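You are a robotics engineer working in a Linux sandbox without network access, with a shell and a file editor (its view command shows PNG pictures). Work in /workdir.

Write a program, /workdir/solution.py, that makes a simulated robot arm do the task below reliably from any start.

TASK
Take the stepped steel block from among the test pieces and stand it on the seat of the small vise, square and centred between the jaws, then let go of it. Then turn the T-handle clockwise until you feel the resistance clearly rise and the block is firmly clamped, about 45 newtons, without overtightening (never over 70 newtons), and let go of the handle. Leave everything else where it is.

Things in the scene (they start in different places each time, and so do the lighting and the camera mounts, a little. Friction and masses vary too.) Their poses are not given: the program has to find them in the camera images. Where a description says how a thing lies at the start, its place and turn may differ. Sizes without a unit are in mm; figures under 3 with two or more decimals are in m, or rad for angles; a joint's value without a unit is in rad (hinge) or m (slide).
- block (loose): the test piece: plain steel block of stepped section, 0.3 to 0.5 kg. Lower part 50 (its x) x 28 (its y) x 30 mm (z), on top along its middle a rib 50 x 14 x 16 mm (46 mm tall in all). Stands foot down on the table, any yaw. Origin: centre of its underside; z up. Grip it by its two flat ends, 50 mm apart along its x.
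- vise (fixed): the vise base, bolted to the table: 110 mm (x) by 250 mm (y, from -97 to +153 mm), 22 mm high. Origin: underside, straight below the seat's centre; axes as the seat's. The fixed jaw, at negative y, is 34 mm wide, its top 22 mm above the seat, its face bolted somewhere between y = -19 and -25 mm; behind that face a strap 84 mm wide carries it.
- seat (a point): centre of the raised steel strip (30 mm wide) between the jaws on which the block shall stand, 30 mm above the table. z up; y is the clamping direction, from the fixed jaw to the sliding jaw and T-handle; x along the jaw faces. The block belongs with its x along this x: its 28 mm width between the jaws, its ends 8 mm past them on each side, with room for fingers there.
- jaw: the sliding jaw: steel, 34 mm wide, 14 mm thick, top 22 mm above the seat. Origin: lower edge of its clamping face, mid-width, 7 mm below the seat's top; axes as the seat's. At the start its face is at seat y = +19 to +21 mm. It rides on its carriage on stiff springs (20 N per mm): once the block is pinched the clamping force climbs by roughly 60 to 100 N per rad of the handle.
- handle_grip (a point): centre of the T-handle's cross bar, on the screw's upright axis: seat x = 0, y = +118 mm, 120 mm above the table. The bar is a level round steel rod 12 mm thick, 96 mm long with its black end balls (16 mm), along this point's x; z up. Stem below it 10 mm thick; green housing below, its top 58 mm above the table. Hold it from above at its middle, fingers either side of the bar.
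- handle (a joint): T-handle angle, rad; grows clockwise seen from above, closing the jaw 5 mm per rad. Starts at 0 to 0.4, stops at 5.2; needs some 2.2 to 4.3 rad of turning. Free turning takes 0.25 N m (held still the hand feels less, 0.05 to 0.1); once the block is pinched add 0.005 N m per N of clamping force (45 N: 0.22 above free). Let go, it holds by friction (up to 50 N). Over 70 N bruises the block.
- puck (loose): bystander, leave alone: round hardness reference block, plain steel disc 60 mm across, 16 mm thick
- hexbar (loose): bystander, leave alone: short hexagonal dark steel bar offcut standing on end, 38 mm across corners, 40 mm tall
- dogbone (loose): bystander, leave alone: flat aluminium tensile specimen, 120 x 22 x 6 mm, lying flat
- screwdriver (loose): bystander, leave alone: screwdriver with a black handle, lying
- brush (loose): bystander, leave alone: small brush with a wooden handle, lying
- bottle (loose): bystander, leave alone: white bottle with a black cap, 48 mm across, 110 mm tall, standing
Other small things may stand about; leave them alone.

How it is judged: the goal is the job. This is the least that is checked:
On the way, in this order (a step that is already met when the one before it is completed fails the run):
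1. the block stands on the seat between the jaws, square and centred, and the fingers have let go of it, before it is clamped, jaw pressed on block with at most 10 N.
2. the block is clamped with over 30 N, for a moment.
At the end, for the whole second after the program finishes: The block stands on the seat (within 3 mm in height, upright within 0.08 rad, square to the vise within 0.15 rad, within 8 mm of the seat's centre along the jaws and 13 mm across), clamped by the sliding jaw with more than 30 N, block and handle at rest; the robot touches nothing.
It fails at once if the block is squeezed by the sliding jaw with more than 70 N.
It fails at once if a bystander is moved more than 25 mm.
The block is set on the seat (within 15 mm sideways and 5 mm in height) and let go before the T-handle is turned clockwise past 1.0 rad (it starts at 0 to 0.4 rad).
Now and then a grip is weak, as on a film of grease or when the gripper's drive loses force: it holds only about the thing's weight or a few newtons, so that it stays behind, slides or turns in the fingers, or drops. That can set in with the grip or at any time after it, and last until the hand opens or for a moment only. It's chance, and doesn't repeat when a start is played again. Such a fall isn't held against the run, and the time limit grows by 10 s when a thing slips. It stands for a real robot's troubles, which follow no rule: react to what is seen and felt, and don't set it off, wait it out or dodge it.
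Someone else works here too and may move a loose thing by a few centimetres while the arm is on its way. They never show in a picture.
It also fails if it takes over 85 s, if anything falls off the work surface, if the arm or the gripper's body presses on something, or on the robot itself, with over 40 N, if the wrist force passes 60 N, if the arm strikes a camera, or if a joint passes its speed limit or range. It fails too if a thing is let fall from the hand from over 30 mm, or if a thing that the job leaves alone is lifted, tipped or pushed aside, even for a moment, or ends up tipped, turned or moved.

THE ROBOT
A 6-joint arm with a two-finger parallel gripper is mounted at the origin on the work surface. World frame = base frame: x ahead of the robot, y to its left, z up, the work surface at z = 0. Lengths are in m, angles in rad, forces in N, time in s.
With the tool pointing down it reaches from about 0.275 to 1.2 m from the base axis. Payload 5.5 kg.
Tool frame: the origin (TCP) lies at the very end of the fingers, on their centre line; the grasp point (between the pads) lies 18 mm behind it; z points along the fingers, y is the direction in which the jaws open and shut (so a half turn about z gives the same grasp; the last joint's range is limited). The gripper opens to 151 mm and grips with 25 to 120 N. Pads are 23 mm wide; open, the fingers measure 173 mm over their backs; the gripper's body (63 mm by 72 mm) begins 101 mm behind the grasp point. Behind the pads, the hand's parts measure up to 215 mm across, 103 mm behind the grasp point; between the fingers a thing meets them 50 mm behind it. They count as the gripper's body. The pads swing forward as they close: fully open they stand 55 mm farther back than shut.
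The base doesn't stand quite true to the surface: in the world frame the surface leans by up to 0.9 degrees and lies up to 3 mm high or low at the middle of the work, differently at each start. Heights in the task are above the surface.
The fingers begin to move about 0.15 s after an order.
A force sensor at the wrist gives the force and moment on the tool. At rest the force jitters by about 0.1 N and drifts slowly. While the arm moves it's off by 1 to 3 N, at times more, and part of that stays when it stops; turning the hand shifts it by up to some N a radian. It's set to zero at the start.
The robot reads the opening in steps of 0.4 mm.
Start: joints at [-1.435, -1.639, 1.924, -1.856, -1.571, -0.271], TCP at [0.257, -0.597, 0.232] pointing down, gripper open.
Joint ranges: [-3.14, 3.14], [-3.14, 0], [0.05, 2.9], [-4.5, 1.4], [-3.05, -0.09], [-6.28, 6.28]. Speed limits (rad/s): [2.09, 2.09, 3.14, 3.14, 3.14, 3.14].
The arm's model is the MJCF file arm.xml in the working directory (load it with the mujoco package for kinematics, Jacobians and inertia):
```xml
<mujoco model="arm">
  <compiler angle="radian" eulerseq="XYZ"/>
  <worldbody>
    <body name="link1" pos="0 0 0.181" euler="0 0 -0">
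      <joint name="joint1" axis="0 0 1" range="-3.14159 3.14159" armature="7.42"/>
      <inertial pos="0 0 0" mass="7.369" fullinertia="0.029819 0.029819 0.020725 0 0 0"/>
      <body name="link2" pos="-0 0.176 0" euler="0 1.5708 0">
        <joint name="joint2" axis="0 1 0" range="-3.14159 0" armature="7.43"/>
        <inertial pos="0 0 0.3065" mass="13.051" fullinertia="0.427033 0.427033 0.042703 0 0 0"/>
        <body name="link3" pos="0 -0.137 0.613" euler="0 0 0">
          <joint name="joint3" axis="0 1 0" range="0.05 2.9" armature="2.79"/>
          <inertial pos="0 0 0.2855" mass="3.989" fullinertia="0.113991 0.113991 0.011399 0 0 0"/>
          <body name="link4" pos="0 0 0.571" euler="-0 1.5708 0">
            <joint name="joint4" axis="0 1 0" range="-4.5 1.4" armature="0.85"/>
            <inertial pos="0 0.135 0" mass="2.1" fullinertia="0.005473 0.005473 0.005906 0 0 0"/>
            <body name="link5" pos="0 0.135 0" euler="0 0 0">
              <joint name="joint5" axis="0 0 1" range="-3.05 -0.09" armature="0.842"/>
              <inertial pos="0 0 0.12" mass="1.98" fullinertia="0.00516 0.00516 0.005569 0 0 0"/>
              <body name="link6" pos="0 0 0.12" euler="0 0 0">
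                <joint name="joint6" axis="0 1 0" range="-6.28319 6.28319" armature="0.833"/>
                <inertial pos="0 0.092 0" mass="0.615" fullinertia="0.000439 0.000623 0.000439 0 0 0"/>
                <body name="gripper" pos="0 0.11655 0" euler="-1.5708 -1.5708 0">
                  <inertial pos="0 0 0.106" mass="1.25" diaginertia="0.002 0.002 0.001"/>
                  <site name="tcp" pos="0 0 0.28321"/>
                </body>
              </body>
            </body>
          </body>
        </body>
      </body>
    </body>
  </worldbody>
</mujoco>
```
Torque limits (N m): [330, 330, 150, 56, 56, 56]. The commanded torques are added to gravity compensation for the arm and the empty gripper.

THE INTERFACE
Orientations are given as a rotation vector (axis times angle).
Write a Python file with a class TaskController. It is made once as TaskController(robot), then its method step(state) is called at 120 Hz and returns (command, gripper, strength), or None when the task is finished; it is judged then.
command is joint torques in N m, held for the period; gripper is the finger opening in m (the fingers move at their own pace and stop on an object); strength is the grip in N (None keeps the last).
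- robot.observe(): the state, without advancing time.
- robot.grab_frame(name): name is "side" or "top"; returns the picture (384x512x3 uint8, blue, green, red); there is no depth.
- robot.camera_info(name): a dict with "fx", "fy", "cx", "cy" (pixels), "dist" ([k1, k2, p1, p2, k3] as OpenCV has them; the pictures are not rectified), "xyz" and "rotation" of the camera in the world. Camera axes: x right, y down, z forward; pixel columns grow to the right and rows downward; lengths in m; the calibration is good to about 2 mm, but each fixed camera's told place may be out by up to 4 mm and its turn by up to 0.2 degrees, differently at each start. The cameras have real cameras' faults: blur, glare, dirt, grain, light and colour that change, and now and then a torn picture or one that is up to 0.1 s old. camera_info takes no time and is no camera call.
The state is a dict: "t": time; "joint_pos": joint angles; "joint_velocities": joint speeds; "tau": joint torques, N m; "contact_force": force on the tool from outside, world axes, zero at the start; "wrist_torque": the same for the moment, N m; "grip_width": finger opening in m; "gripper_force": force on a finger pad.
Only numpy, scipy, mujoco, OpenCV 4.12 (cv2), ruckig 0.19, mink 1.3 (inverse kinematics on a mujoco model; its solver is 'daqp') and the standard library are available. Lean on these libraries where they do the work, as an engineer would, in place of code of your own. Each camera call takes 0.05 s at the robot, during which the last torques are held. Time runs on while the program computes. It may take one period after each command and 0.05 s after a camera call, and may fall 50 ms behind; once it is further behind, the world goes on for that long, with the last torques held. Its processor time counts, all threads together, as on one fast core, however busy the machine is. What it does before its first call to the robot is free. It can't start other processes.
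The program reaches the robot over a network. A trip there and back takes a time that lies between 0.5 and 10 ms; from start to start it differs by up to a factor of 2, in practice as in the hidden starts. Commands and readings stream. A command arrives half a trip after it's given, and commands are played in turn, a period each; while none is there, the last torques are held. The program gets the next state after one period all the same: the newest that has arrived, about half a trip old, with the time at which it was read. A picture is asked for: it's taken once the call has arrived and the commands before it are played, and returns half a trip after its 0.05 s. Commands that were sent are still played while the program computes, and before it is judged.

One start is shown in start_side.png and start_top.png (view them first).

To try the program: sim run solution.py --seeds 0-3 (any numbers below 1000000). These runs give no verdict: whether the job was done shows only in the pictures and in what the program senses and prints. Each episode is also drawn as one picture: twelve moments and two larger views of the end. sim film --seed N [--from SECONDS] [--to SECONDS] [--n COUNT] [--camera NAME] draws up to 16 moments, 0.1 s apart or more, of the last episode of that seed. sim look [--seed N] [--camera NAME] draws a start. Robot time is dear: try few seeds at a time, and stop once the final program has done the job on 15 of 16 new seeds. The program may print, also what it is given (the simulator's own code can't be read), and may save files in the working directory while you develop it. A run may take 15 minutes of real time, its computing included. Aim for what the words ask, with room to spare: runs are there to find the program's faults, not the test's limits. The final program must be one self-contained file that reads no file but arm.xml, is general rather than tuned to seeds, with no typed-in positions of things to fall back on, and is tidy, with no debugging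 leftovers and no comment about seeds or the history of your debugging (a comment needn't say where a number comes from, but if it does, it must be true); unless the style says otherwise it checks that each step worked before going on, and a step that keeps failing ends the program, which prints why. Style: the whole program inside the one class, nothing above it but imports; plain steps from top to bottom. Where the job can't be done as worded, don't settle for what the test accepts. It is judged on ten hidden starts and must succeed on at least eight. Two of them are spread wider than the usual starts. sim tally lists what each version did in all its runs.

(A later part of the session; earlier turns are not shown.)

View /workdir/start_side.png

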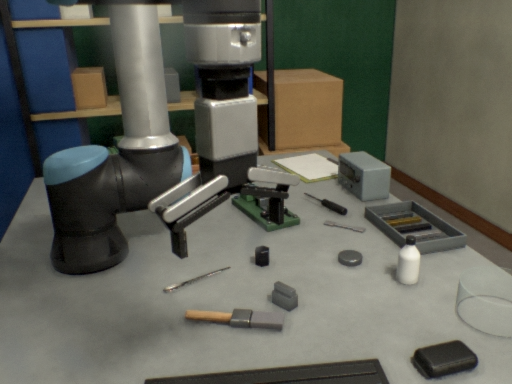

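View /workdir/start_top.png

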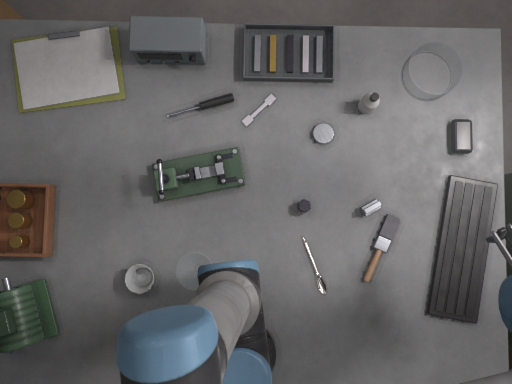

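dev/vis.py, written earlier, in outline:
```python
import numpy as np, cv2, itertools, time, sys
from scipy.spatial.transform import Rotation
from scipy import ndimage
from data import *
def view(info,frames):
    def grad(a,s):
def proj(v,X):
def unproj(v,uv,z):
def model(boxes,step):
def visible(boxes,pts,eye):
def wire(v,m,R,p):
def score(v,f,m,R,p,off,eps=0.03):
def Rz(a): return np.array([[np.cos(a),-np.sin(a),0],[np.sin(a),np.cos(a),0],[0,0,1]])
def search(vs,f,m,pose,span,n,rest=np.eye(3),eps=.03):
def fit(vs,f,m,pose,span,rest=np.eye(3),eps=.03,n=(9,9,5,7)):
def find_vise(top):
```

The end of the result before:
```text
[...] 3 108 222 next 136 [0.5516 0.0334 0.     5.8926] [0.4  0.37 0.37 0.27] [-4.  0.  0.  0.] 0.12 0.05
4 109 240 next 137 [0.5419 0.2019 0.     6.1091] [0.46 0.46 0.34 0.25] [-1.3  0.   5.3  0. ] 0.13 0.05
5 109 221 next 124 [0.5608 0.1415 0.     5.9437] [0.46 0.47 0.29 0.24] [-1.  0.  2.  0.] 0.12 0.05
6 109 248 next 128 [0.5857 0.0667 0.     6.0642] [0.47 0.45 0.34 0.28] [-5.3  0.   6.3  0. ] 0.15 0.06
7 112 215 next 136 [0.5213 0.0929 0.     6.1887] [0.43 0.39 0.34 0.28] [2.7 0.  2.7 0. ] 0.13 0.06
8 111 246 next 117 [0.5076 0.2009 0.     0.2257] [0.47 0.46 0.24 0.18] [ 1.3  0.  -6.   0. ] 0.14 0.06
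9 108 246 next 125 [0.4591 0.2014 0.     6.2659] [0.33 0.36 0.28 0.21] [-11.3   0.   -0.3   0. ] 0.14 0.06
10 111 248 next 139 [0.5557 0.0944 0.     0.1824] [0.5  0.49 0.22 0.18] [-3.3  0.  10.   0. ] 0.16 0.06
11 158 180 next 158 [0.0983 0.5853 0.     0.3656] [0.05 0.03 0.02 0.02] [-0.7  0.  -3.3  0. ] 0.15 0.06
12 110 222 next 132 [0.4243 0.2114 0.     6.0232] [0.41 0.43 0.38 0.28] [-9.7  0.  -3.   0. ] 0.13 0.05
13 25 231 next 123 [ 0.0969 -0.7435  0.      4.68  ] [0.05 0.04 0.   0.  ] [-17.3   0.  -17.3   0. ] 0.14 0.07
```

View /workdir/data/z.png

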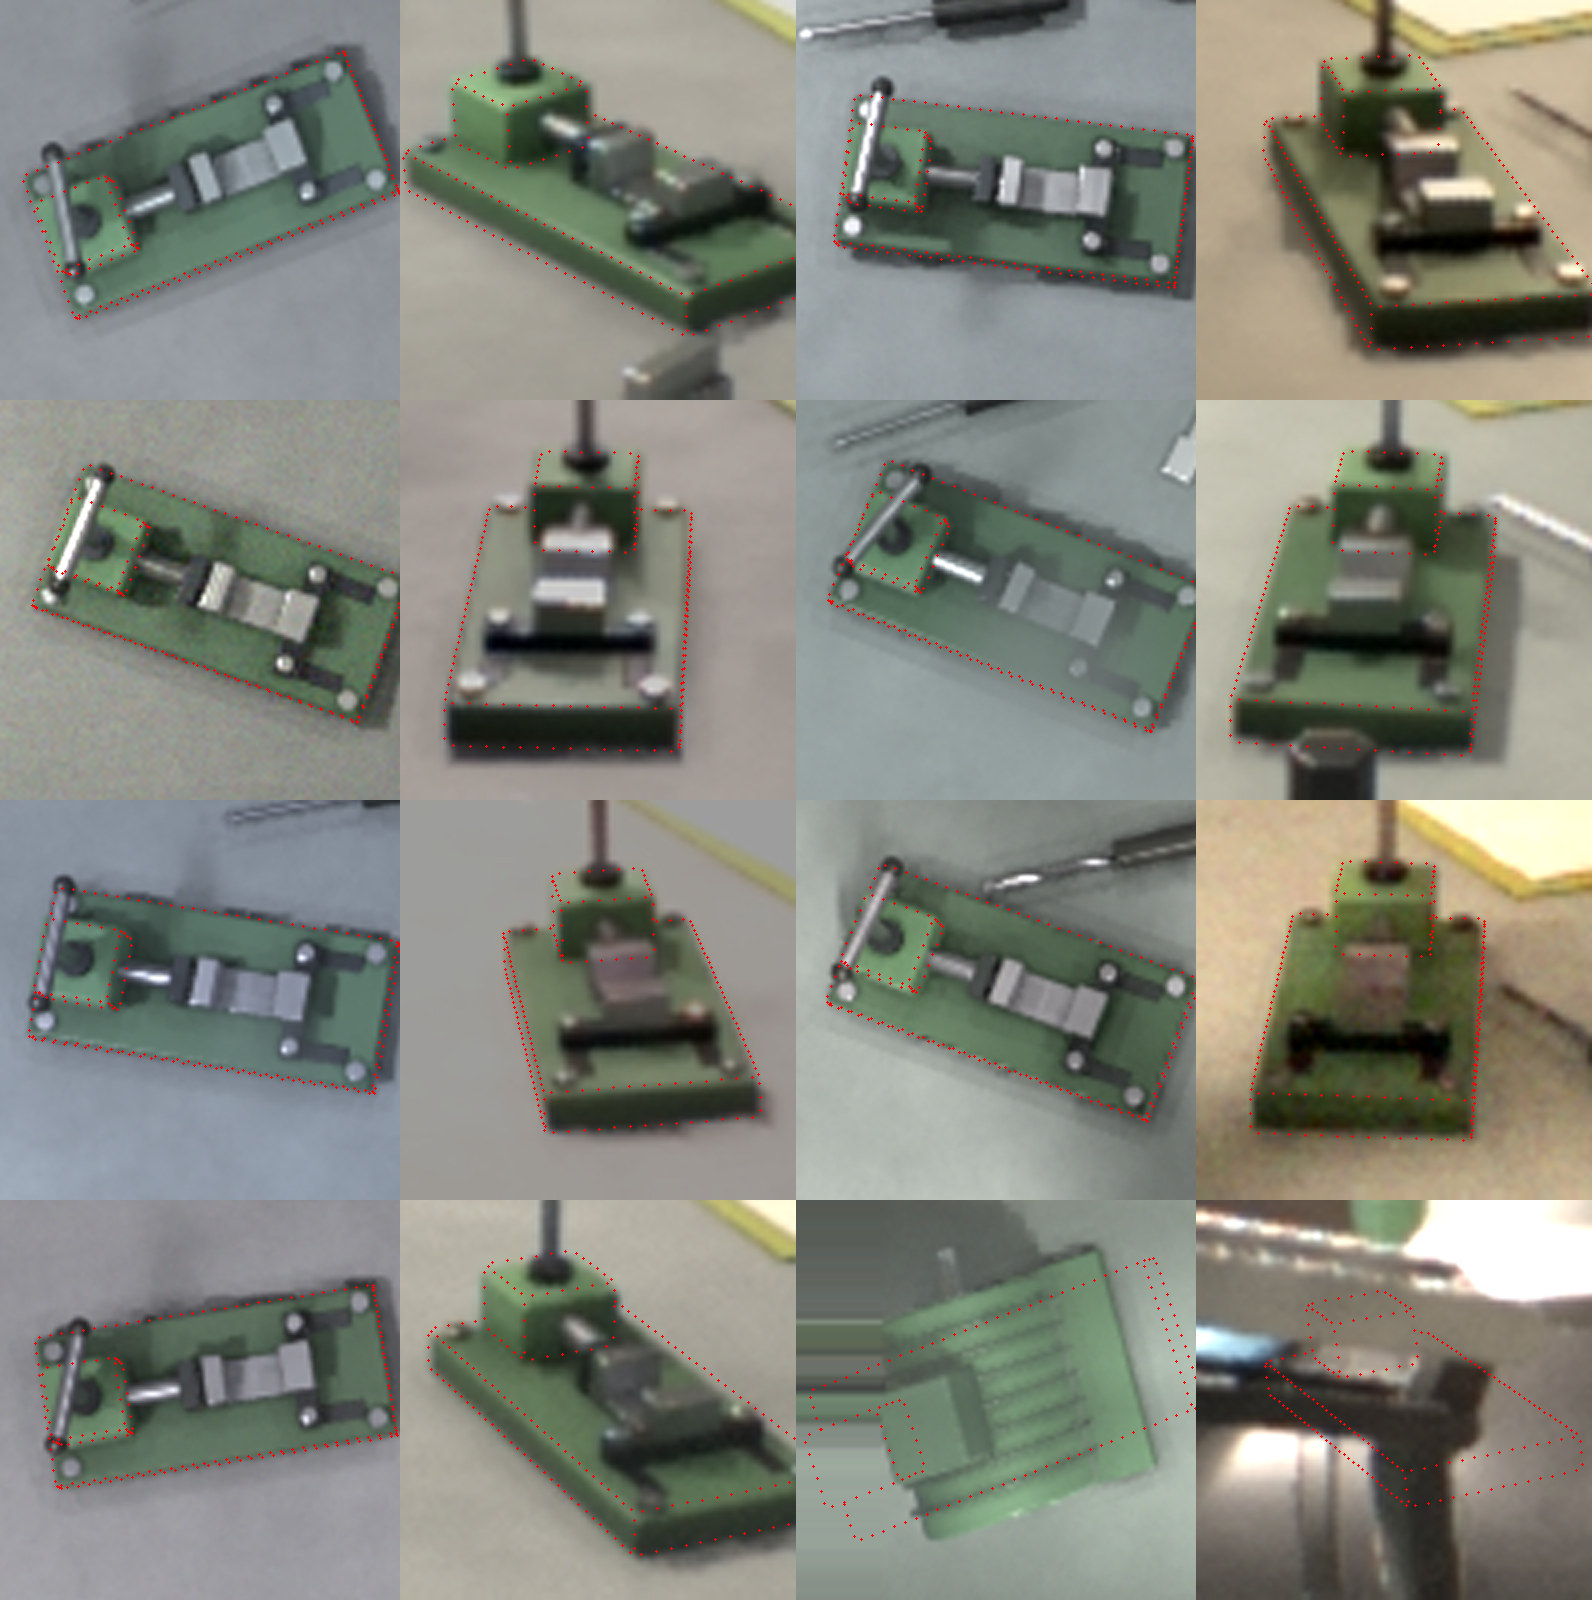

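```bash
cd /workdir; cat > dev/vis2.py <<'E'
from vis import *
import vis
def msearch(vs,ms,pose,span,n,rest=np.eye(3),eps=.03):
    ax=[np.linspace(-s,s,k) if s else np.zeros(1) for s,k in zip(span,n)]
    off=np.stack(np.meshgrid(*ax[:3]),-1).reshape(-1,3)
    S=np.array([np.mean([score(v,f,m,Rz(pose[3]+a)@rest,pose[:3],off,eps) for v in vs for m,f in ms],0) for a in ax[3]])
    i,j=np.unravel_index(S.argmax(),S.shape)
    return pose+np.r_[off[j],ax[3][i]],S.max()
def mfit(vs,ms,pose,span,rest=np.eye(3),eps=.03,n=(9,9,7,7),k=3):
    span=np.array(span,float)
    for _ in range(k):
        pose,s=msearch(vs,ms,pose,span,n,rest,eps); span/=3
    return pose,s
PARTS=model([[-55,55,-97,153,0,22],[-26,26,92,144,22,58],[-17,17,20,34,22,52],[-17,17,-42,-22,22,52],[-15,15,-22,20,22,30],[-5,5,113,123,58,114]],.007)
V=[(VISE,'green'),(PARTS,'grey')]
BAR=model([[-40,40,-6,6,-1,1],[-47,-33,-7,7,-1,1],[33,47,-7,7,-1,1]],.005)
def vise_cands(top):
    g=cv2.GaussianBlur(top['g'],(0,0),2); out=[]
    for th in (.03,.045,.065,.09,.13):
        for c in cv2.findContours((g>th).astype(np.uint8),cv2.RETR_LIST,cv2.CHAIN_APPROX_SIMPLE)[0]:
            if len(c)<30: continue
            ctr,(a,b),ang=cv2.minAreaRect(unproj(top,c[:,0],.022)[:,:2].astype(np.float32)*1000)
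            if a>b: a,b,ang=b,a,ang+90
            out.append((abs(a-110)+abs(b-250),np.array(ctr)/1000,np.radians(ang)))
    return sorted(out,key=lambda o:o[0])[:3]
def getvise(top,side):
    r=[]
    for e,ctr,ang in vise_cands(top):
        for y in (ang,ang+np.pi):
            p,s=mfit([top],V,np.r_[ctr-Rz(y)[:2,1]*.028,0,y],[.012,.012,0,.06],n=(13,13,1,7))
            p2,s2=mfit([side],V,p,[.018,0,.018,0],n=(19,1,19,1))
            r.append((s+s2,s,s2,p,p2))
    return sorted(r,key=lambda o:-o[0])
def block_cands(top,side):
    xs,ys=np.arange(.2,.9,.004),np.arange(-.6,.6,.004); X=np.stack(np.meshgrid(xs,ys,[.025],indexing='ij'),-1)[:,:,0]
    E=1
    for v in (top,side):
        m=np.hypot(v['grey'][...,0],v['grey'][...,1]); m=cv2.GaussianBlur(m/(m+.05),(0,0),7)
        E=E*cv2.remap(m,proj(v,X).astype(np.float32),None,cv2.INTER_LINEAR)
    k=(E==ndimage.maximum_filter(E,9))&(E>0)
    o=np.argsort(-E[k]); return X[k][o]*[1,1,0],E[k][o]
if __name__=='__main__':
    ims=[]
    for i in range(len(FILES)):
        c,f=load(i); top,side=view(c['top'],f['top']),view(c['side'],f['side']); t1=time.time()
        r=getvise(top,side); _,s,s2,p,p2=r[0]; side['eye']=side['eye']-(p2-p)[:3]
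        flip=max(o[0] for o in r if np.cos(o[3][3]-p[3])<0)
        h,hs=mfit([top,side],[(BAR,'grey')],p+np.r_[Rz(p[3])@[0,.118,.12],-.2],[.003,.003,.003,.35],n=(5,5,5,15))
        print(i,p.round(4),np.round([s,s2,s+s2,flip],2),((p2-p)*1000).round(1),'handle',(1000*(Rz(-p[3])@(h-p)[:3])).round(1),round(p[3]-h[3],2),round(hs,2),'%.2f'%(time.time()-t1))
        t1=time.time(); C,E=block_cands(top,side); res=[]
        for k,x in enumerate(C[:40]):
            b,sb=msearch([top,side],[(BLOCK,'coarse')],np.r_[x,0],[.016,.016,.004,np.pi/2*11/12],(9,9,3,12),eps=.02); res.append((sb,k,b))
        res.sort(key=lambda o:-o[0]); r2=[]
        for sb,k,b in res[:6]:
            b,s=mfit([top,side],[(BLOCK,'grey')],b,[.005,.005,.005,.2],n=(7,7,7,7)); r2.append((s,sb,k,b))
        r2.sort(key=lambda o:-o[0]); b=r2[0][3]
        print('     block',len(C),b.round(4),[(round(float(o[0]),2),round(float(o[1]),2),o[2]) for o in r2[:3]],r2[1][3].round(2),'%.2f'%(time.time()-t1))
        ims.append(np.hstack([crop(v,BLOCK,Rz(b[3]),b[:3],32,4) for v in (top,side)]))
    while len(ims)%3: ims.append(ims[0]*0)
    cv2.imwrite('/workdir/data/z.png',np.vstack([np.hstack(ims[k:k+3]) for k in range(0,len(ims),3)]))
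E
cd dev; python vis2.py
```

View /workdir/data/z.png

```text
0 [0.5331 0.142  0.     0.3568] [0.49 0.39 0.87 0.68] [ 8.4  0.  -9.8  0. ] handle [  0.3 119.8 118.5] 0.12 0.45 0.97
     block 103 [ 0.476  -0.076  -0.0016  0.5434] [(0.42, 0.36, 14), (0.4, 0.35, 11), (0.36, 0.32, 6)] [ 0.84 -0.18  0.   -0.03] 1.65
1 [0.6137 0.0675 0.     6.1783] [0.52 0.4  0.92 0.7 ] [-1.6  0.  -4.7  0. ] handle [ -2.1 120.8 123. ] 0.08 0.52 1.06
     block 118 [ 0.8325 -0.0353  0.0028 -0.0494] [(0.45, 0.42, 8), (0.45, 0.41, 14), (0.44, 0.41, 7)] [ 0.84 -0.1   0.    0.03] 1.88
2 [0.4943 0.0849 0.     5.9564] [0.49 0.41 0.9  0.64] [-4.4  0.   1.3  0. ] handle [  1.1 123.  119.3] 0.02 0.55 1.08
     block 99 [ 0.5167 -0.23   -0.001   0.0172] [(0.52, 0.39, 16), (0.52, 0.38, 19), (0.44, 0.38, 20)] [ 0.52 -0.23 -0.    0.02] 1.92
3 [0.5507 0.0336 0.     5.8927] [0.4  0.42 0.82 0.61] [-1.8  0.   0.2  0. ] handle [  0.2 121.5 117.3] 0.33 0.44 1.09
     block 108 [ 0.586  -0.3243 -0.0046 -0.289 ] [(0.56, 0.46, 8), (0.41, 0.36, 12), (0.4, 0.34, 10)] [ 0.88 -0.03 -0.    0.02] 1.91
4 [0.5409 0.2027 0.     6.1097] [0.46 0.42 0.88 0.7 ] [-0.4  0.   4.4  0. ] handle [  2.2 120.8 118.8] 0.0 0.49 1.03
     block 99 [ 0.3917 -0.2373 -0.0062  0.2371] [(0.49, 0.35, 12), (0.4, 0.33, 8), (0.38, 0.32, 14)] [ 0.82 -0.16  0.    0.01] 1.88
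5 [0.5611 0.1408 0.     5.9467] [0.45 0.39 0.84 0.66] [-1.1  0.   2.7  0. ] handle [  1.  122.6 121.7] 0.1 0.47 1.06
     block 104 [ 0.4854 -0.3724  0.0019 -0.5779] [(0.48, 0.43, 10), (0.4, 0.37, 13), (0.4, 0.38, 4)] [ 0.82 -0.17 -0.   -0.  ] 1.91
6 [0.5868 0.0669 0.     6.0659] [0.47 0.41 0.87 0.64] [-6.   0.   4.2  0. ] handle [  0.7 119.5 124.3] 0.32 0.5 1.08
     block 116 [ 0.3994 -0.2913 -0.0053  0.289 ] [(0.53, 0.42, 21), (0.42, 0.36, 17), (0.42, 0.33, 7)] [ 0.85 -0.08 -0.   -0.05] 1.86
7 [0.5213 0.0921 0.     6.1909] [0.45 0.4  0.85 0.65] [2.7 0.  2.4 0. ] handle [  2.  120.  117.2] 0.15 0.45 1.06
     block 113 [ 0.4109 -0.3269  0.003   0.2716] [(0.51, 0.38, 10), (0.39, 0.38, 4), (0.39, 0.34, 30)] [ 0.73  0.06  0.01 -1.43] 1.92
8 [0.5081 0.199  0.     0.2332] [0.42 0.32 0.73 0.58] [-2.   0.  -4.7  0. ] handle [ -0.8 119.6 122. ] 0.16 0.46 1.08
     block 112 [ 8.169e-01 -1.686e-01  4.000e-04 -1.980e-02] [(0.47, 0.39, 7), (0.44, 0.31, 16), (0.43, 0.38, 8)] [ 0.4  -0.27  0.    1.36] 1.64
9 [0.459  0.2017 0.     6.2739] [0.42 0.38 0.8  0.6 ] [-10.    0.   -2.2   0. ] handle [  1.3 121.2 121.3] 0.31 0.48 0.99
     block 110 [ 0.6598 -0.2474 -0.0025  0.9311] [(0.5, 0.43, 30), (0.42, 0.38, 26), (0.4, 0.34, 16)] [ 0.84 -0.03 -0.   -0.03] 1.79
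10 [0.5553 0.094  0.     0.1891] [0.5  0.33 0.83 0.67] [-2.2  0.   5.8  0. ] handle [  4.1 119.1 116.7] 0.39 0.51 1.09
     block 120 [ 0.5133 -0.3743 -0.0055  0.8941] [(0.46, 0.4, 26), (0.42, 0.37, 20), (0.42, 0.39, 23)] [ 0.87 -0.03 -0.01 -0.  ] 2.02
11 [0.4787 0.0153 0.     5.9112] [0.38 0.37 0.74 0.54] [ 4.   0.  -1.8  0. ] handle [  1.6 117.  119.2] 0.08 0.46 1.18
     block 106 [ 0.8225 -0.166   0.0061  0.0024] [(0.42, 0.33, 8), (0.41, 0.35, 10), (0.36, 0.32, 17)] [ 0.83 -0.15 -0.    0.02] 2.00
12 [0.4247 0.2124 0.     6.0232] [0.44 0.43 0.87 0.68] [-9.8  0.  -4.2  0. ] handle [ -1.3 115.1 121.2] 0.06 0.49 1.01
     block 111 [ 0.5033 -0.0909  0.006   1.5362] [(0.46, 0.35, 31), (0.46, 0.36, 30), (0.46, 0.38, 7)] [ 0.5  -0.09  0.01  1.54] 2.01
13 [0.5051 0.1857 0.     0.0455] [0.44 0.43 0.87 0.65] [-4.2  0.  -0.2  0. ] handle [  0.5 122.  121.2] 0.14 0.53 1.16
     block 106 [ 0.5985 -0.2311 -0.002   0.7064] [(0.5, 0.38, 23), (0.45, 0.34, 17), (0.42, 0.35, 24)] [ 0.37  0.58 -0.    0.03] 1.95
```

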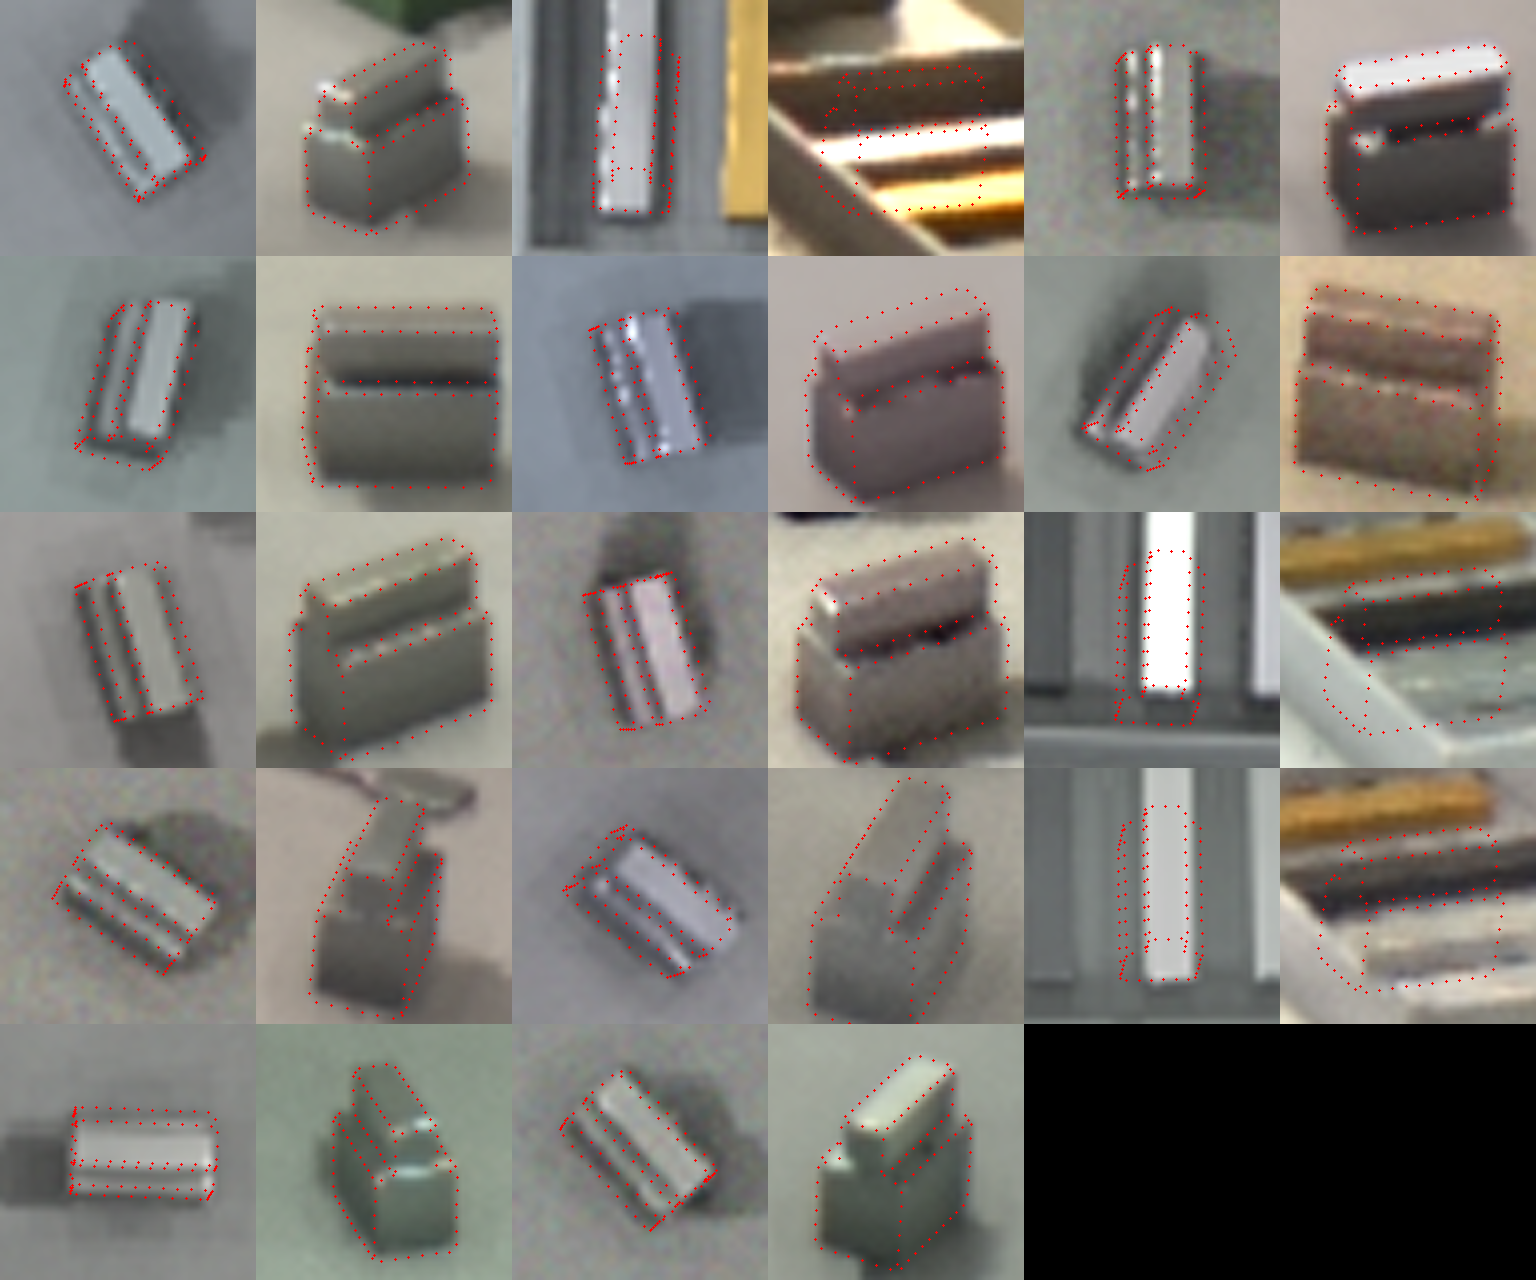

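```bash
cd /workdir/dev; cat > vis3.py <<'E'
from vis2 import *
def ext_model(m):
    boxes,pts,tan=m; P=[];T=[];B=[]
    for sgn in (-1,1):
        q=pts+sgn*tan*0.005
        end=np.linalg.norm(q[:,None]-pts,axis=2).min(1)>0.002
        for d in (.008,.012):
            P.append(pts[end]+sgn*tan[end]*d); T.append(tan[end]); B.append(pts[end])
    return np.vstack(P),np.vstack(T),np.vstack(B)
def parts(v,m,R,p,eps=.03):
    boxes,pts,tan=m; k=visible(boxes,pts,R.T@(v['eye']-p))
    def resp(pts,tan):
        X=pts@R.T+p; uv=proj(v,X); t=proj(v,X+1e-3*tan@R.T)-uv; w=np.linalg.norm(t,axis=1); t/=w[:,None]
        g=cv2.remap(v['grey'],uv[None].astype(np.float32),None,cv2.INTER_LINEAR)[0]
        al=np.abs(g[...,0]*t[:,0]+g[...,1]*t[:,1]); ac=np.abs(g[...,0]*t[:,1]-g[...,1]*t[:,0])
        return (ac-al)/(np.hypot(ac,al)+eps),w,np.hypot(ac,al)
    r,w,_=resp(pts[k],tan[k]); ax=tan[k].argmax(1)
    uv=proj(v,pts@R.T+p); c=uv.mean(0); hull=cv2.convexHull(uv.astype(np.float32))
    a=np.linspace(0,2*np.pi,40,endpoint=False); d=np.c_[np.cos(a),np.sin(a)]
    ring=uv[(uv@d.T).argmax(0)]+d*9
    mask=np.zeros((768,1024),np.uint8); cv2.polylines(mask,[hull.astype(np.int32)],True,1,22);cv2.polylines(mask,[hull.astype(np.int32)],True,0,10); cv2.fillConvexPoly(mask,hull.astype(np.int32),0)
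    g=np.linalg.norm(v['grey'][mask>0],axis=1)
    return [np.average(r[ax==a],weights=w[ax==a]) for a in range(3)],np.mean(g/(g+eps))
if __name__=='__main__':
  for i in range(len(FILES)):
        c,f=load(i); top,side=view(c['top'],f['top']),view(c['side'],f['side']); t1=time.time()
        r=getvise(top,side); _,s,s2,p,p2=r[0]; side['eye']=side['eye']-(p2-p)[:3]
        C,E=block_cands(top,side); res=[]
        for k,x in enumerate(C[:70]):
            b,sb=msearch([top,side],[(BLOCK,'coarse')],np.r_[x,0],[.016,.016,.004,np.pi/2*11/12],(9,9,3,12),eps=.02); res.append((sb,k,b))
        res.sort(key=lambda o:-o[0]); r2=[]
        for sb,k,b in res[:25]:
            b,s=mfit([top,side],[(BLOCK,'grey')],b,[.005,.005,.005,.2],n=(7,7,7,7),k=2)
            if any(np.linalg.norm(b[:2]-o[3][:2])<.01 and o[5]>s for o in r2): continue
            P=[parts(v,BLOCK,Rz(b[3]),b[:3]) for v in (top,side)]
            r2.append((s-.5*(P[0][1]+P[1][1])/2,sb,k,b,P,s))
        r2.sort(key=lambda o:-o[0]); print(i)
        for o in r2[:4]: print('   %.2f s=%.2f'%(o[0],o[5]),o[2],o[3].round(2),np.round(o[4][0][0],2),np.round(o[4][1][0],2),'ring %.2f %.2f'%(o[4][0][1],o[4][1][1]))
E
python vis3.py
```

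```text
0
   0.22 s=0.42 14 [ 0.48 -0.08 -0.    0.54] [0.51 0.49 0.41] [0.27 0.4  0.43] ring 0.35 0.44
   0.13 s=0.31 37 [ 0.25 -0.34  0.   -0.7 ] [ 0.6   0.1  -0.06] [ 0.34 -0.08 -0.09] ring 0.34 0.37
   0.12 s=0.30 52 [ 0.68 -0.03  0.   -0.44] [0.44 0.06 0.12] [ 0.43 -0.16 -0.16] ring 0.26 0.48
   0.12 s=0.26 48 [ 0.29 -0.54 -0.01 -0.15] [ 0.62 -0.56 -0.51] [ 0.3  -0.06 -0.11] ring 0.31 0.28
1
   0.30 s=0.48 24 [ 0.39 -0.39 -0.   -1.11] [0.48 0.33 0.18] [0.66 0.67 0.22] ring 0.40 0.33
   0.19 s=0.43 7 [ 0.57 -0.03 -0.   -0.13] [0.55 0.14 0.19] [ 0.68  0.14 -0.01] ring 0.39 0.58
   0.14 s=0.26 38 [ 0.45 -0.17 -0.01 -0.31] [0.2  0.21 0.09] [0.41 0.03 0.13] ring 0.30 0.21
   0.14 s=0.38 44 [ 0.37  0.53  0.   -0.06] [ 0.59 -0.3  -0.48] [0.42 0.01 0.33] ring 0.43 0.56
2
   0.32 s=0.52 16 [ 0.52 -0.23 -0.    0.  ] [0.58 0.5  0.08] [0.54 0.53 0.4 ] ring 0.46 0.34
   0.32 s=0.52 19 [ 0.52 -0.23 -0.    0.  ] [0.58 0.5  0.08] [0.54 0.53 0.4 ] ring 0.46 0.34
   0.19 s=0.43 4 [ 0.68 -0.   -0.    1.62] [ 0.73 -0.14 -0.55] [0.57 0.03 0.17] ring 0.50 0.43
   0.19 s=0.43 8 [ 0.68 -0.   -0.   -1.53] [ 0.73 -0.15 -0.54] [0.57 0.04 0.15] ring 0.50 0.44
3
   0.38 s=0.56 8 [ 0.59 -0.32 -0.   -0.3 ] [0.57 0.4  0.01] [0.66 0.48 0.62] ring 0.40 0.32
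   0.15 s=0.41 20 [ 0.36  0.53  0.01 -0.  ] [ 0.63 -0.4  -0.51] [ 0.61 -0.15  0.27] ring 0.49 0.56
   0.14 s=0.38 1 [ 0.72  0.03  0.01 -1.29] [ 0.72 -0.27 -0.44] [ 0.46  0.15 -0.08] ring 0.46 0.50
   0.12 s=0.40 10 [ 0.82 -0.1  -0.   -0.  ] [0.63 0.24 0.35] [ 0.56  0.16 -0.22] ring 0.49 0.62
4
   0.33 s=0.48 12 [ 0.39 -0.24 -0.01  0.24] [0.63 0.27 0.18] [0.39 0.5  0.39] ring 0.36 0.25
   0.18 s=0.37 6 [ 0.7   0.05 -0.01 -1.37] [ 0.68 -0.32 -0.42] [ 0.52  0.16 -0.03] ring 0.48 0.30
   0.13 s=0.32 4 [ 0.49  0.1  -0.   -0.06] [ 0.38 -0.07 -0.08] [0.59 0.01 0.03] ring 0.33 0.45
   0.12 s=0.37 29 [ 0.36  0.53  0.01 -0.02] [ 0.57 -0.2  -0.5 ] [ 0.46 -0.12  0.24] ring 0.42 0.57
5
   0.28 s=0.48 10 [ 0.49 -0.37  0.   -0.59] [0.52 0.11 0.27] [0.67 0.08 0.42] ring 0.43 0.37
   0.14 s=0.39 4 [ 0.69  0.02  0.01 -1.4 ] [ 0.61  0.15 -0.07] [0.43 0.26 0.07] ring 0.47 0.55
   0.13 s=0.33 36 [ 0.26 -0.55  0.   -0.15] [ 0.61 -0.5  -0.47] [ 0.41 -0.2  -0.13] ring 0.33 0.43
   0.13 s=0.25 58 [ 0.19 -0.22 -0.01  0.26] [0.54 0.03 0.03] [ 0.17  0.1  -0.09] ring 0.20 0.30
6
   0.36 s=0.53 21 [ 0.4  -0.29 -0.01  0.28] [0.62 0.37 0.11] [0.64 0.06 0.41] ring 0.37 0.33
   0.12 s=0.34 58 [ 0.22 -0.56  0.   -0.15] [ 0.58 -0.28 -0.34] [ 0.48 -0.22 -0.26] ring 0.53 0.32
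   0.12 s=0.42 7 [ 0.82 -0.08 -0.    0.02] [0.66 0.09 0.12] [ 0.66  0.2  -0.2 ] ring 0.52 0.66
   0.12 s=0.39 5 [ 0.76  0.11 -0.   -1.2 ] [ 0.73 -0.39 -0.36] [ 0.59  0.01 -0.2 ] ring 0.60 0.47
7
   0.26 s=0.51 10 [ 0.41 -0.33  0.    0.26] [0.7  0.36 0.2 ] [0.38 0.6  0.43] ring 0.49 0.51
   0.10 s=0.39 4 [ 0.73  0.06  0.01 -1.42] [0.63 0.25 0.1 ] [0.49 0.16 0.  ] ring 0.57 0.56
   0.07 s=0.26 61 [ 0.2  -0.22  0.    0.35] [ 0.58 -0.1   0.36] [ 0.24  0.1  -0.22] ring 0.31 0.45
   0.05 s=0.38 30 [ 0.84 -0.23 -0.    0.  ] [ 0.59 -0.27  0.36] [ 0.63 -0.16  0.09] ring 0.61 0.71
8
   0.27 s=0.44 16 [ 0.4  -0.27  0.    1.35] [0.52 0.37 0.12] [0.36 0.52 0.44] ring 0.39 0.32
   0.19 s=0.35 22 [ 0.27 -0.54 -0.   -0.18] [ 0.76 -0.59 -0.52] [ 0.32 -0.18 -0.05] ring 0.42 0.25
   0.15 s=0.26 56 [ 0.19 -0.22 -0.01  0.44] [ 0.58 -0.16  0.34] [ 0.21  0.1  -0.13] ring 0.23 0.20
   0.14 s=0.46 7 [ 0.82 -0.17  0.   -0.02] [0.69 0.3  0.22] [ 0.73  0.25 -0.3 ] ring 0.64 0.64
9
   0.27 s=0.50 30 [ 0.66 -0.25 -0.    0.94] [0.7  0.26 0.15] [0.39 0.39 0.38] ring 0.46 0.44
   0.16 s=0.37 4 [ 0.68  0.03 -0.01 -1.51] [ 0.65 -0.06 -0.27] [0.58 0.11 0.07] ring 0.52 0.35
   0.13 s=0.40 36 [ 0.35  0.54  0.   -0.02] [ 0.55 -0.36 -0.46] [ 0.57 -0.15  0.3 ] ring 0.49 0.56
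   0.11 s=0.41 26 [ 0.84 -0.03 -0.   -0.04] [ 0.73 -0.06  0.68] [ 0.55  0.24 -0.29] ring 0.59 0.61
10
   0.25 s=0.46 26 [ 0.51 -0.37 -0.01  0.89] [0.56 0.22 0.18] [0.47 0.55 0.34] ring 0.41 0.41
   0.14 s=0.39 4 [ 0.73  0.03 -0.01 -1.55] [ 0.72  0.05 -0.1 ] [0.46 0.25 0.03] ring 0.56 0.43
   0.14 s=0.42 20 [ 0.87 -0.03 -0.01  0.  ] [ 0.78 -0.18  0.69] [ 0.52  0.04 -0.16] ring 0.54 0.59
   0.13 s=0.36 33 [0.35 0.53 0.01 0.02] [ 0.59 -0.48 -0.47] [ 0.51 -0.21  0.17] ring 0.43 0.51
11
   0.14 s=0.42 8 [ 0.82 -0.17  0.01  0.  ] [ 0.66 -0.09  0.39] [ 0.77 -0.05 -0.27] ring 0.47 0.63
   0.13 s=0.31 15 [ 0.54 -0.35  0.01 -0.77] [0.37 0.13 0.11] [0.49 0.12 0.04] ring 0.39 0.33
   0.13 s=0.40 10 [ 0.83 -0.15 -0.    0.02] [ 0.61 -0.27  0.46] [ 0.78  0.11 -0.26] ring 0.47 0.64
   0.12 s=0.39 47 [ 0.35  0.55  0.   -0.02] [ 0.62 -0.36 -0.37] [0.54 0.08 0.09] ring 0.48 0.61
12
   0.28 s=0.46 30 [ 0.5  -0.09  0.01  1.53] [0.58 0.56 0.05] [0.2  0.63 0.4 ] ring 0.41 0.31
   0.19 s=0.42 4 [ 0.72  0.03 -0.01 -1.42] [ 0.7  -0.22 -0.22] [ 0.66  0.18 -0.08] ring 0.46 0.45
   0.15 s=0.32 28 [ 0.22 -0.53  0.   -0.2 ] [ 0.74 -0.28 -0.76] [ 0.3  -0.13 -0.07] ring 0.41 0.28
   0.13 s=0.29 52 [ 0.29 -0.42  0.   -0.13] [ 0.57 -0.09 -0.43] [ 0.27  0.14 -0.1 ] ring 0.33 0.32
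13
   0.29 s=0.50 23 [ 0.6  -0.23 -0.    0.7 ] [0.64 0.34 0.47] [0.39 0.55 0.39] ring 0.47 0.34
   0.15 s=0.39 6 [ 0.7   0.02 -0.01 -1.35] [ 0.69 -0.22 -0.63] [ 0.55  0.19 -0.04] ring 0.50 0.47
   0.15 s=0.39 7 [ 0.7   0.02 -0.01 -1.35] [ 0.68 -0.18 -0.7 ] [ 0.55  0.19 -0.03] ring 0.50 0.47
   0.14 s=0.39 5 [ 0.48  0.08  0.   -0.02] [0.39 0.25 0.04] [ 0.77  0.1  -0.14] ring 0.40 0.59
```

```bash
cd /workdir/dev; cat > vis4.py <<'E'
from vis3 import *
import vis, vis2
TRUTH=[(.476,-.076),(.39,-.39),(.517,-.23),(.586,-.324),(.392,-.237),(.485,-.372),(.4,-.291),(.411,-.327),(.4,-.27),(.66,-.247),(.513,-.374),(.54,-.35),(.503,-.091),(.598,-.231)]
PW=[1]
def wire(v,m,R,p):
    boxes,pts,tan=m; k=visible(boxes,pts,R.T@(v['eye']-p))
    X=pts[k]@R.T+p; uv=proj(v,X); t=proj(v,X+1e-3*tan[k]@R.T)-uv; l=np.linalg.norm(t,axis=1)
    w=l/(tan[k]@(l@tan[k]))**PW[0]
    return uv,t/l[:,None],w/w.sum()
S=[]
for i in range(len(FILES)):
    c,f=load(i); top,side=view(c['top'],f['top']),view(c['side'],f['side']); PW[0]=0
    r=getvise(top,side); _,s,s2,p,p2=r[0]; side['eye']=side['eye']-(p2-p)[:3]; S.append((top,side,block_cands(top,side)[0]))
vis.wire=wire
for pw,eps in ((.7,.03),(.7,.012),(1,.012)):
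  PW[0]=pw; print(pw,eps); ims=[]
  for i,(top,side,C) in enumerate(S):
    res=[]
    for k,x in enumerate(C[:50]):
        b,sb=msearch([top,side],[(BLOCK,'coarse')],np.r_[x,0],[.016,.016,.004,np.pi/2*11/12],(9,9,3,12),eps=eps*.7); res.append((sb,k,b))
    res.sort(key=lambda o:-o[0]); T=[];F=[]
    for rank,(sb,k,b) in enumerate(res[:10]):
        b,s=mfit([top,side],[(BLOCK,'grey')],b,[.005,.005,.005,.2],n=(7,7,7,7),k=3,eps=eps)
        ring=np.mean([parts(v,BLOCK,Rz(b[3]),b[:3])[1] for v in (top,side)])
        (T if np.linalg.norm(b[:2]-TRUTH[i])<.02 else F).append((s,s-.3*ring,rank,b))
    if not T: print(i,'miss'); continue
    t=max(T,key=lambda o:o[0]); b=t[3]; print(i,'rank',t[2],'%.2f vs %.2f | %.2f vs %.2f'%(t[0],max(o[0] for o in F),t[1],max(o[1] for o in F)),t[3].round(4))
    ims.append(np.hstack([crop(v,BLOCK,Rz(b[3]),b[:3],32,4) for v in (top,side)]))
  while len(ims)%3: ims.append(ims[0]*0)
  if (pw,eps)==(.7,.012): cv2.imwrite('/workdir/data/z.png',np.vstack([np.hstack(ims[k:k+3]) for k in range(0,len(ims),3)]))
E
python vis4.py
```

View /workdir/data/z.png

```text
0.7 0.03
0 rank 0 0.42 vs 0.31 | 0.30 vs 0.13 [ 0.4758 -0.076   0.0028  0.5434]
1 rank 0 0.47 vs 0.35 | 0.37 vs 0.19 [ 3.8940e-01 -3.9030e-01 -7.0000e-04 -1.1337e+00]
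2 rank 0 0.48 vs 0.41 | 0.36 vs 0.20 [ 0.5166 -0.23   -0.001   0.0247]
3 rank 0 0.50 vs 0.35 | 0.40 vs 0.17 [ 0.5849 -0.3267 -0.0031 -0.2816]
4 rank 0 0.35 vs 0.30 | 0.24 vs 0.15 [ 0.3909 -0.2508 -0.0013  0.0272]
5 rank 0 0.40 vs 0.31 | 0.28 vs 0.15 [ 0.4847 -0.3676 -0.0007 -0.5334]
6 rank 0 0.44 vs 0.33 | 0.33 vs 0.18 [ 0.3993 -0.292  -0.0055  0.3483]
7 rank 0 0.47 vs 0.33 | 0.32 vs 0.16 [ 0.4111 -0.3267  0.0033  0.2742]
8 rank 2 0.41 vs 0.36 | 0.30 vs 0.17 [ 0.3991 -0.2676  0.0016  1.3732]
9 rank 0 0.42 vs 0.34 | 0.28 vs 0.16 [ 0.6578 -0.2489 -0.0014  0.8867]
10 rank 0 0.41 vs 0.33 | 0.29 vs 0.16 [ 0.5114 -0.3766 -0.0047  0.8793]
11 rank 7 0.25 vs 0.29 | 0.14 vs 0.12 [ 0.5407 -0.3501  0.0097 -0.7385]
12 rank 0 0.43 vs 0.37 | 0.33 vs 0.19 [ 0.5034 -0.0903  0.0057  1.5362]
13 rank 0 0.47 vs 0.39 | 0.35 vs 0.24 [ 0.5985 -0.2313 -0.002   0.6989]
0.7 0.012
0 rank 0 0.48 vs 0.35 | 0.35 vs 0.17 [ 0.4758 -0.076   0.003   0.5434]
1 rank 0 0.52 vs 0.38 | 0.41 vs 0.23 [ 0.392  -0.3892 -0.0014 -1.0966]
2 rank 0 0.52 vs 0.45 | 0.40 vs 0.24 [ 0.5166 -0.23   -0.001   0.0247]
3 rank 0 0.57 vs 0.39 | 0.46 vs 0.20 [ 0.5846 -0.3269 -0.0027 -0.2594]
4 rank 0 0.42 vs 0.34 | 0.31 vs 0.18 [ 0.3909 -0.251  -0.0013  0.0198]
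5 rank 0 0.45 vs 0.35 | 0.33 vs 0.19 [ 0.4839 -0.3674  0.0009 -0.5112]
6 rank 0 0.48 vs 0.37 | 0.38 vs 0.22 [ 0.3998 -0.2924 -0.0051  0.3705]
7 rank 0 0.51 vs 0.36 | 0.36 vs 0.19 [ 0.4114 -0.3236  0.0009  0.2742]
8 rank 1 0.47 vs 0.40 | 0.36 vs 0.21 [ 0.3991 -0.2676  0.0018  1.3806]
9 rank 0 0.46 vs 0.39 | 0.33 vs 0.21 [ 0.6578 -0.2491 -0.0016  0.8867]
10 rank 0 0.48 vs 0.35 | 0.36 vs 0.20 [ 0.5116 -0.3764 -0.0051  0.8719]
11 rank 5 0.31 vs 0.35 | 0.20 vs 0.18 [ 0.541  -0.3498  0.0092 -0.7533]
12 rank 0 0.49 vs 0.39 | 0.38 vs 0.19 [ 0.5034 -0.0903  0.0057  1.5362]
13 rank 0 0.52 vs 0.42 | 0.40 vs 0.27 [ 0.5985 -0.2311 -0.002   0.6989]
1 0.012
0 rank 0 0.47 vs 0.35 | 0.35 vs 0.18 [ 0.4758 -0.0762 -0.0013  0.5434]
1 rank 0 0.52 vs 0.35 | 0.41 vs 0.19 [ 0.392  -0.3892 -0.0014 -1.0966]
2 rank 2 0.49 vs 0.44 | 0.37 vs 0.24 [ 0.5166 -0.23   -0.0007 -0.0124]
3 rank 0 0.54 vs 0.39 | 0.43 vs 0.22 [ 0.5846 -0.3269 -0.0027 -0.2594]
4 rank 0 0.44 vs 0.34 | 0.33 vs 0.22 [ 0.3909 -0.2508 -0.0013  0.0198]
5 rank 0 0.43 vs 0.33 | 0.31 vs 0.21 [ 0.4865 -0.3674 -0.0037 -0.3779]
6 rank 0 0.47 vs 0.37 | 0.36 vs 0.22 [ 0.3998 -0.2924 -0.0049  0.3705]
7 rank 0 0.51 vs 0.36 | 0.35 vs 0.18 [ 0.4114 -0.3236  0.0009  0.2742]
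8 rank 6 0.46 vs 0.36 | 0.35 vs 0.22 [ 0.3991 -0.2672  0.0014  1.3806]
9 rank 0 0.43 vs 0.33 | 0.30 vs 0.18 [ 0.6613 -0.2493 -0.0025  1.02  ]
10 rank 0 0.46 vs 0.34 | 0.34 vs 0.23 [ 0.5133 -0.3793 -0.0034  0.983 ]
11 rank 9 0.28 vs 0.32 | 0.17 vs 0.15 [ 0.541  -0.3498  0.0092 -0.7533]
12 rank 2 0.46 vs 0.39 | 0.35 vs 0.18 [ 0.5035 -0.0903  0.0057  1.5362]
13 rank 0 0.51 vs 0.42 | 0.39 vs 0.26 [ 0.5981 -0.2309 -0.0021  0.7138]
```

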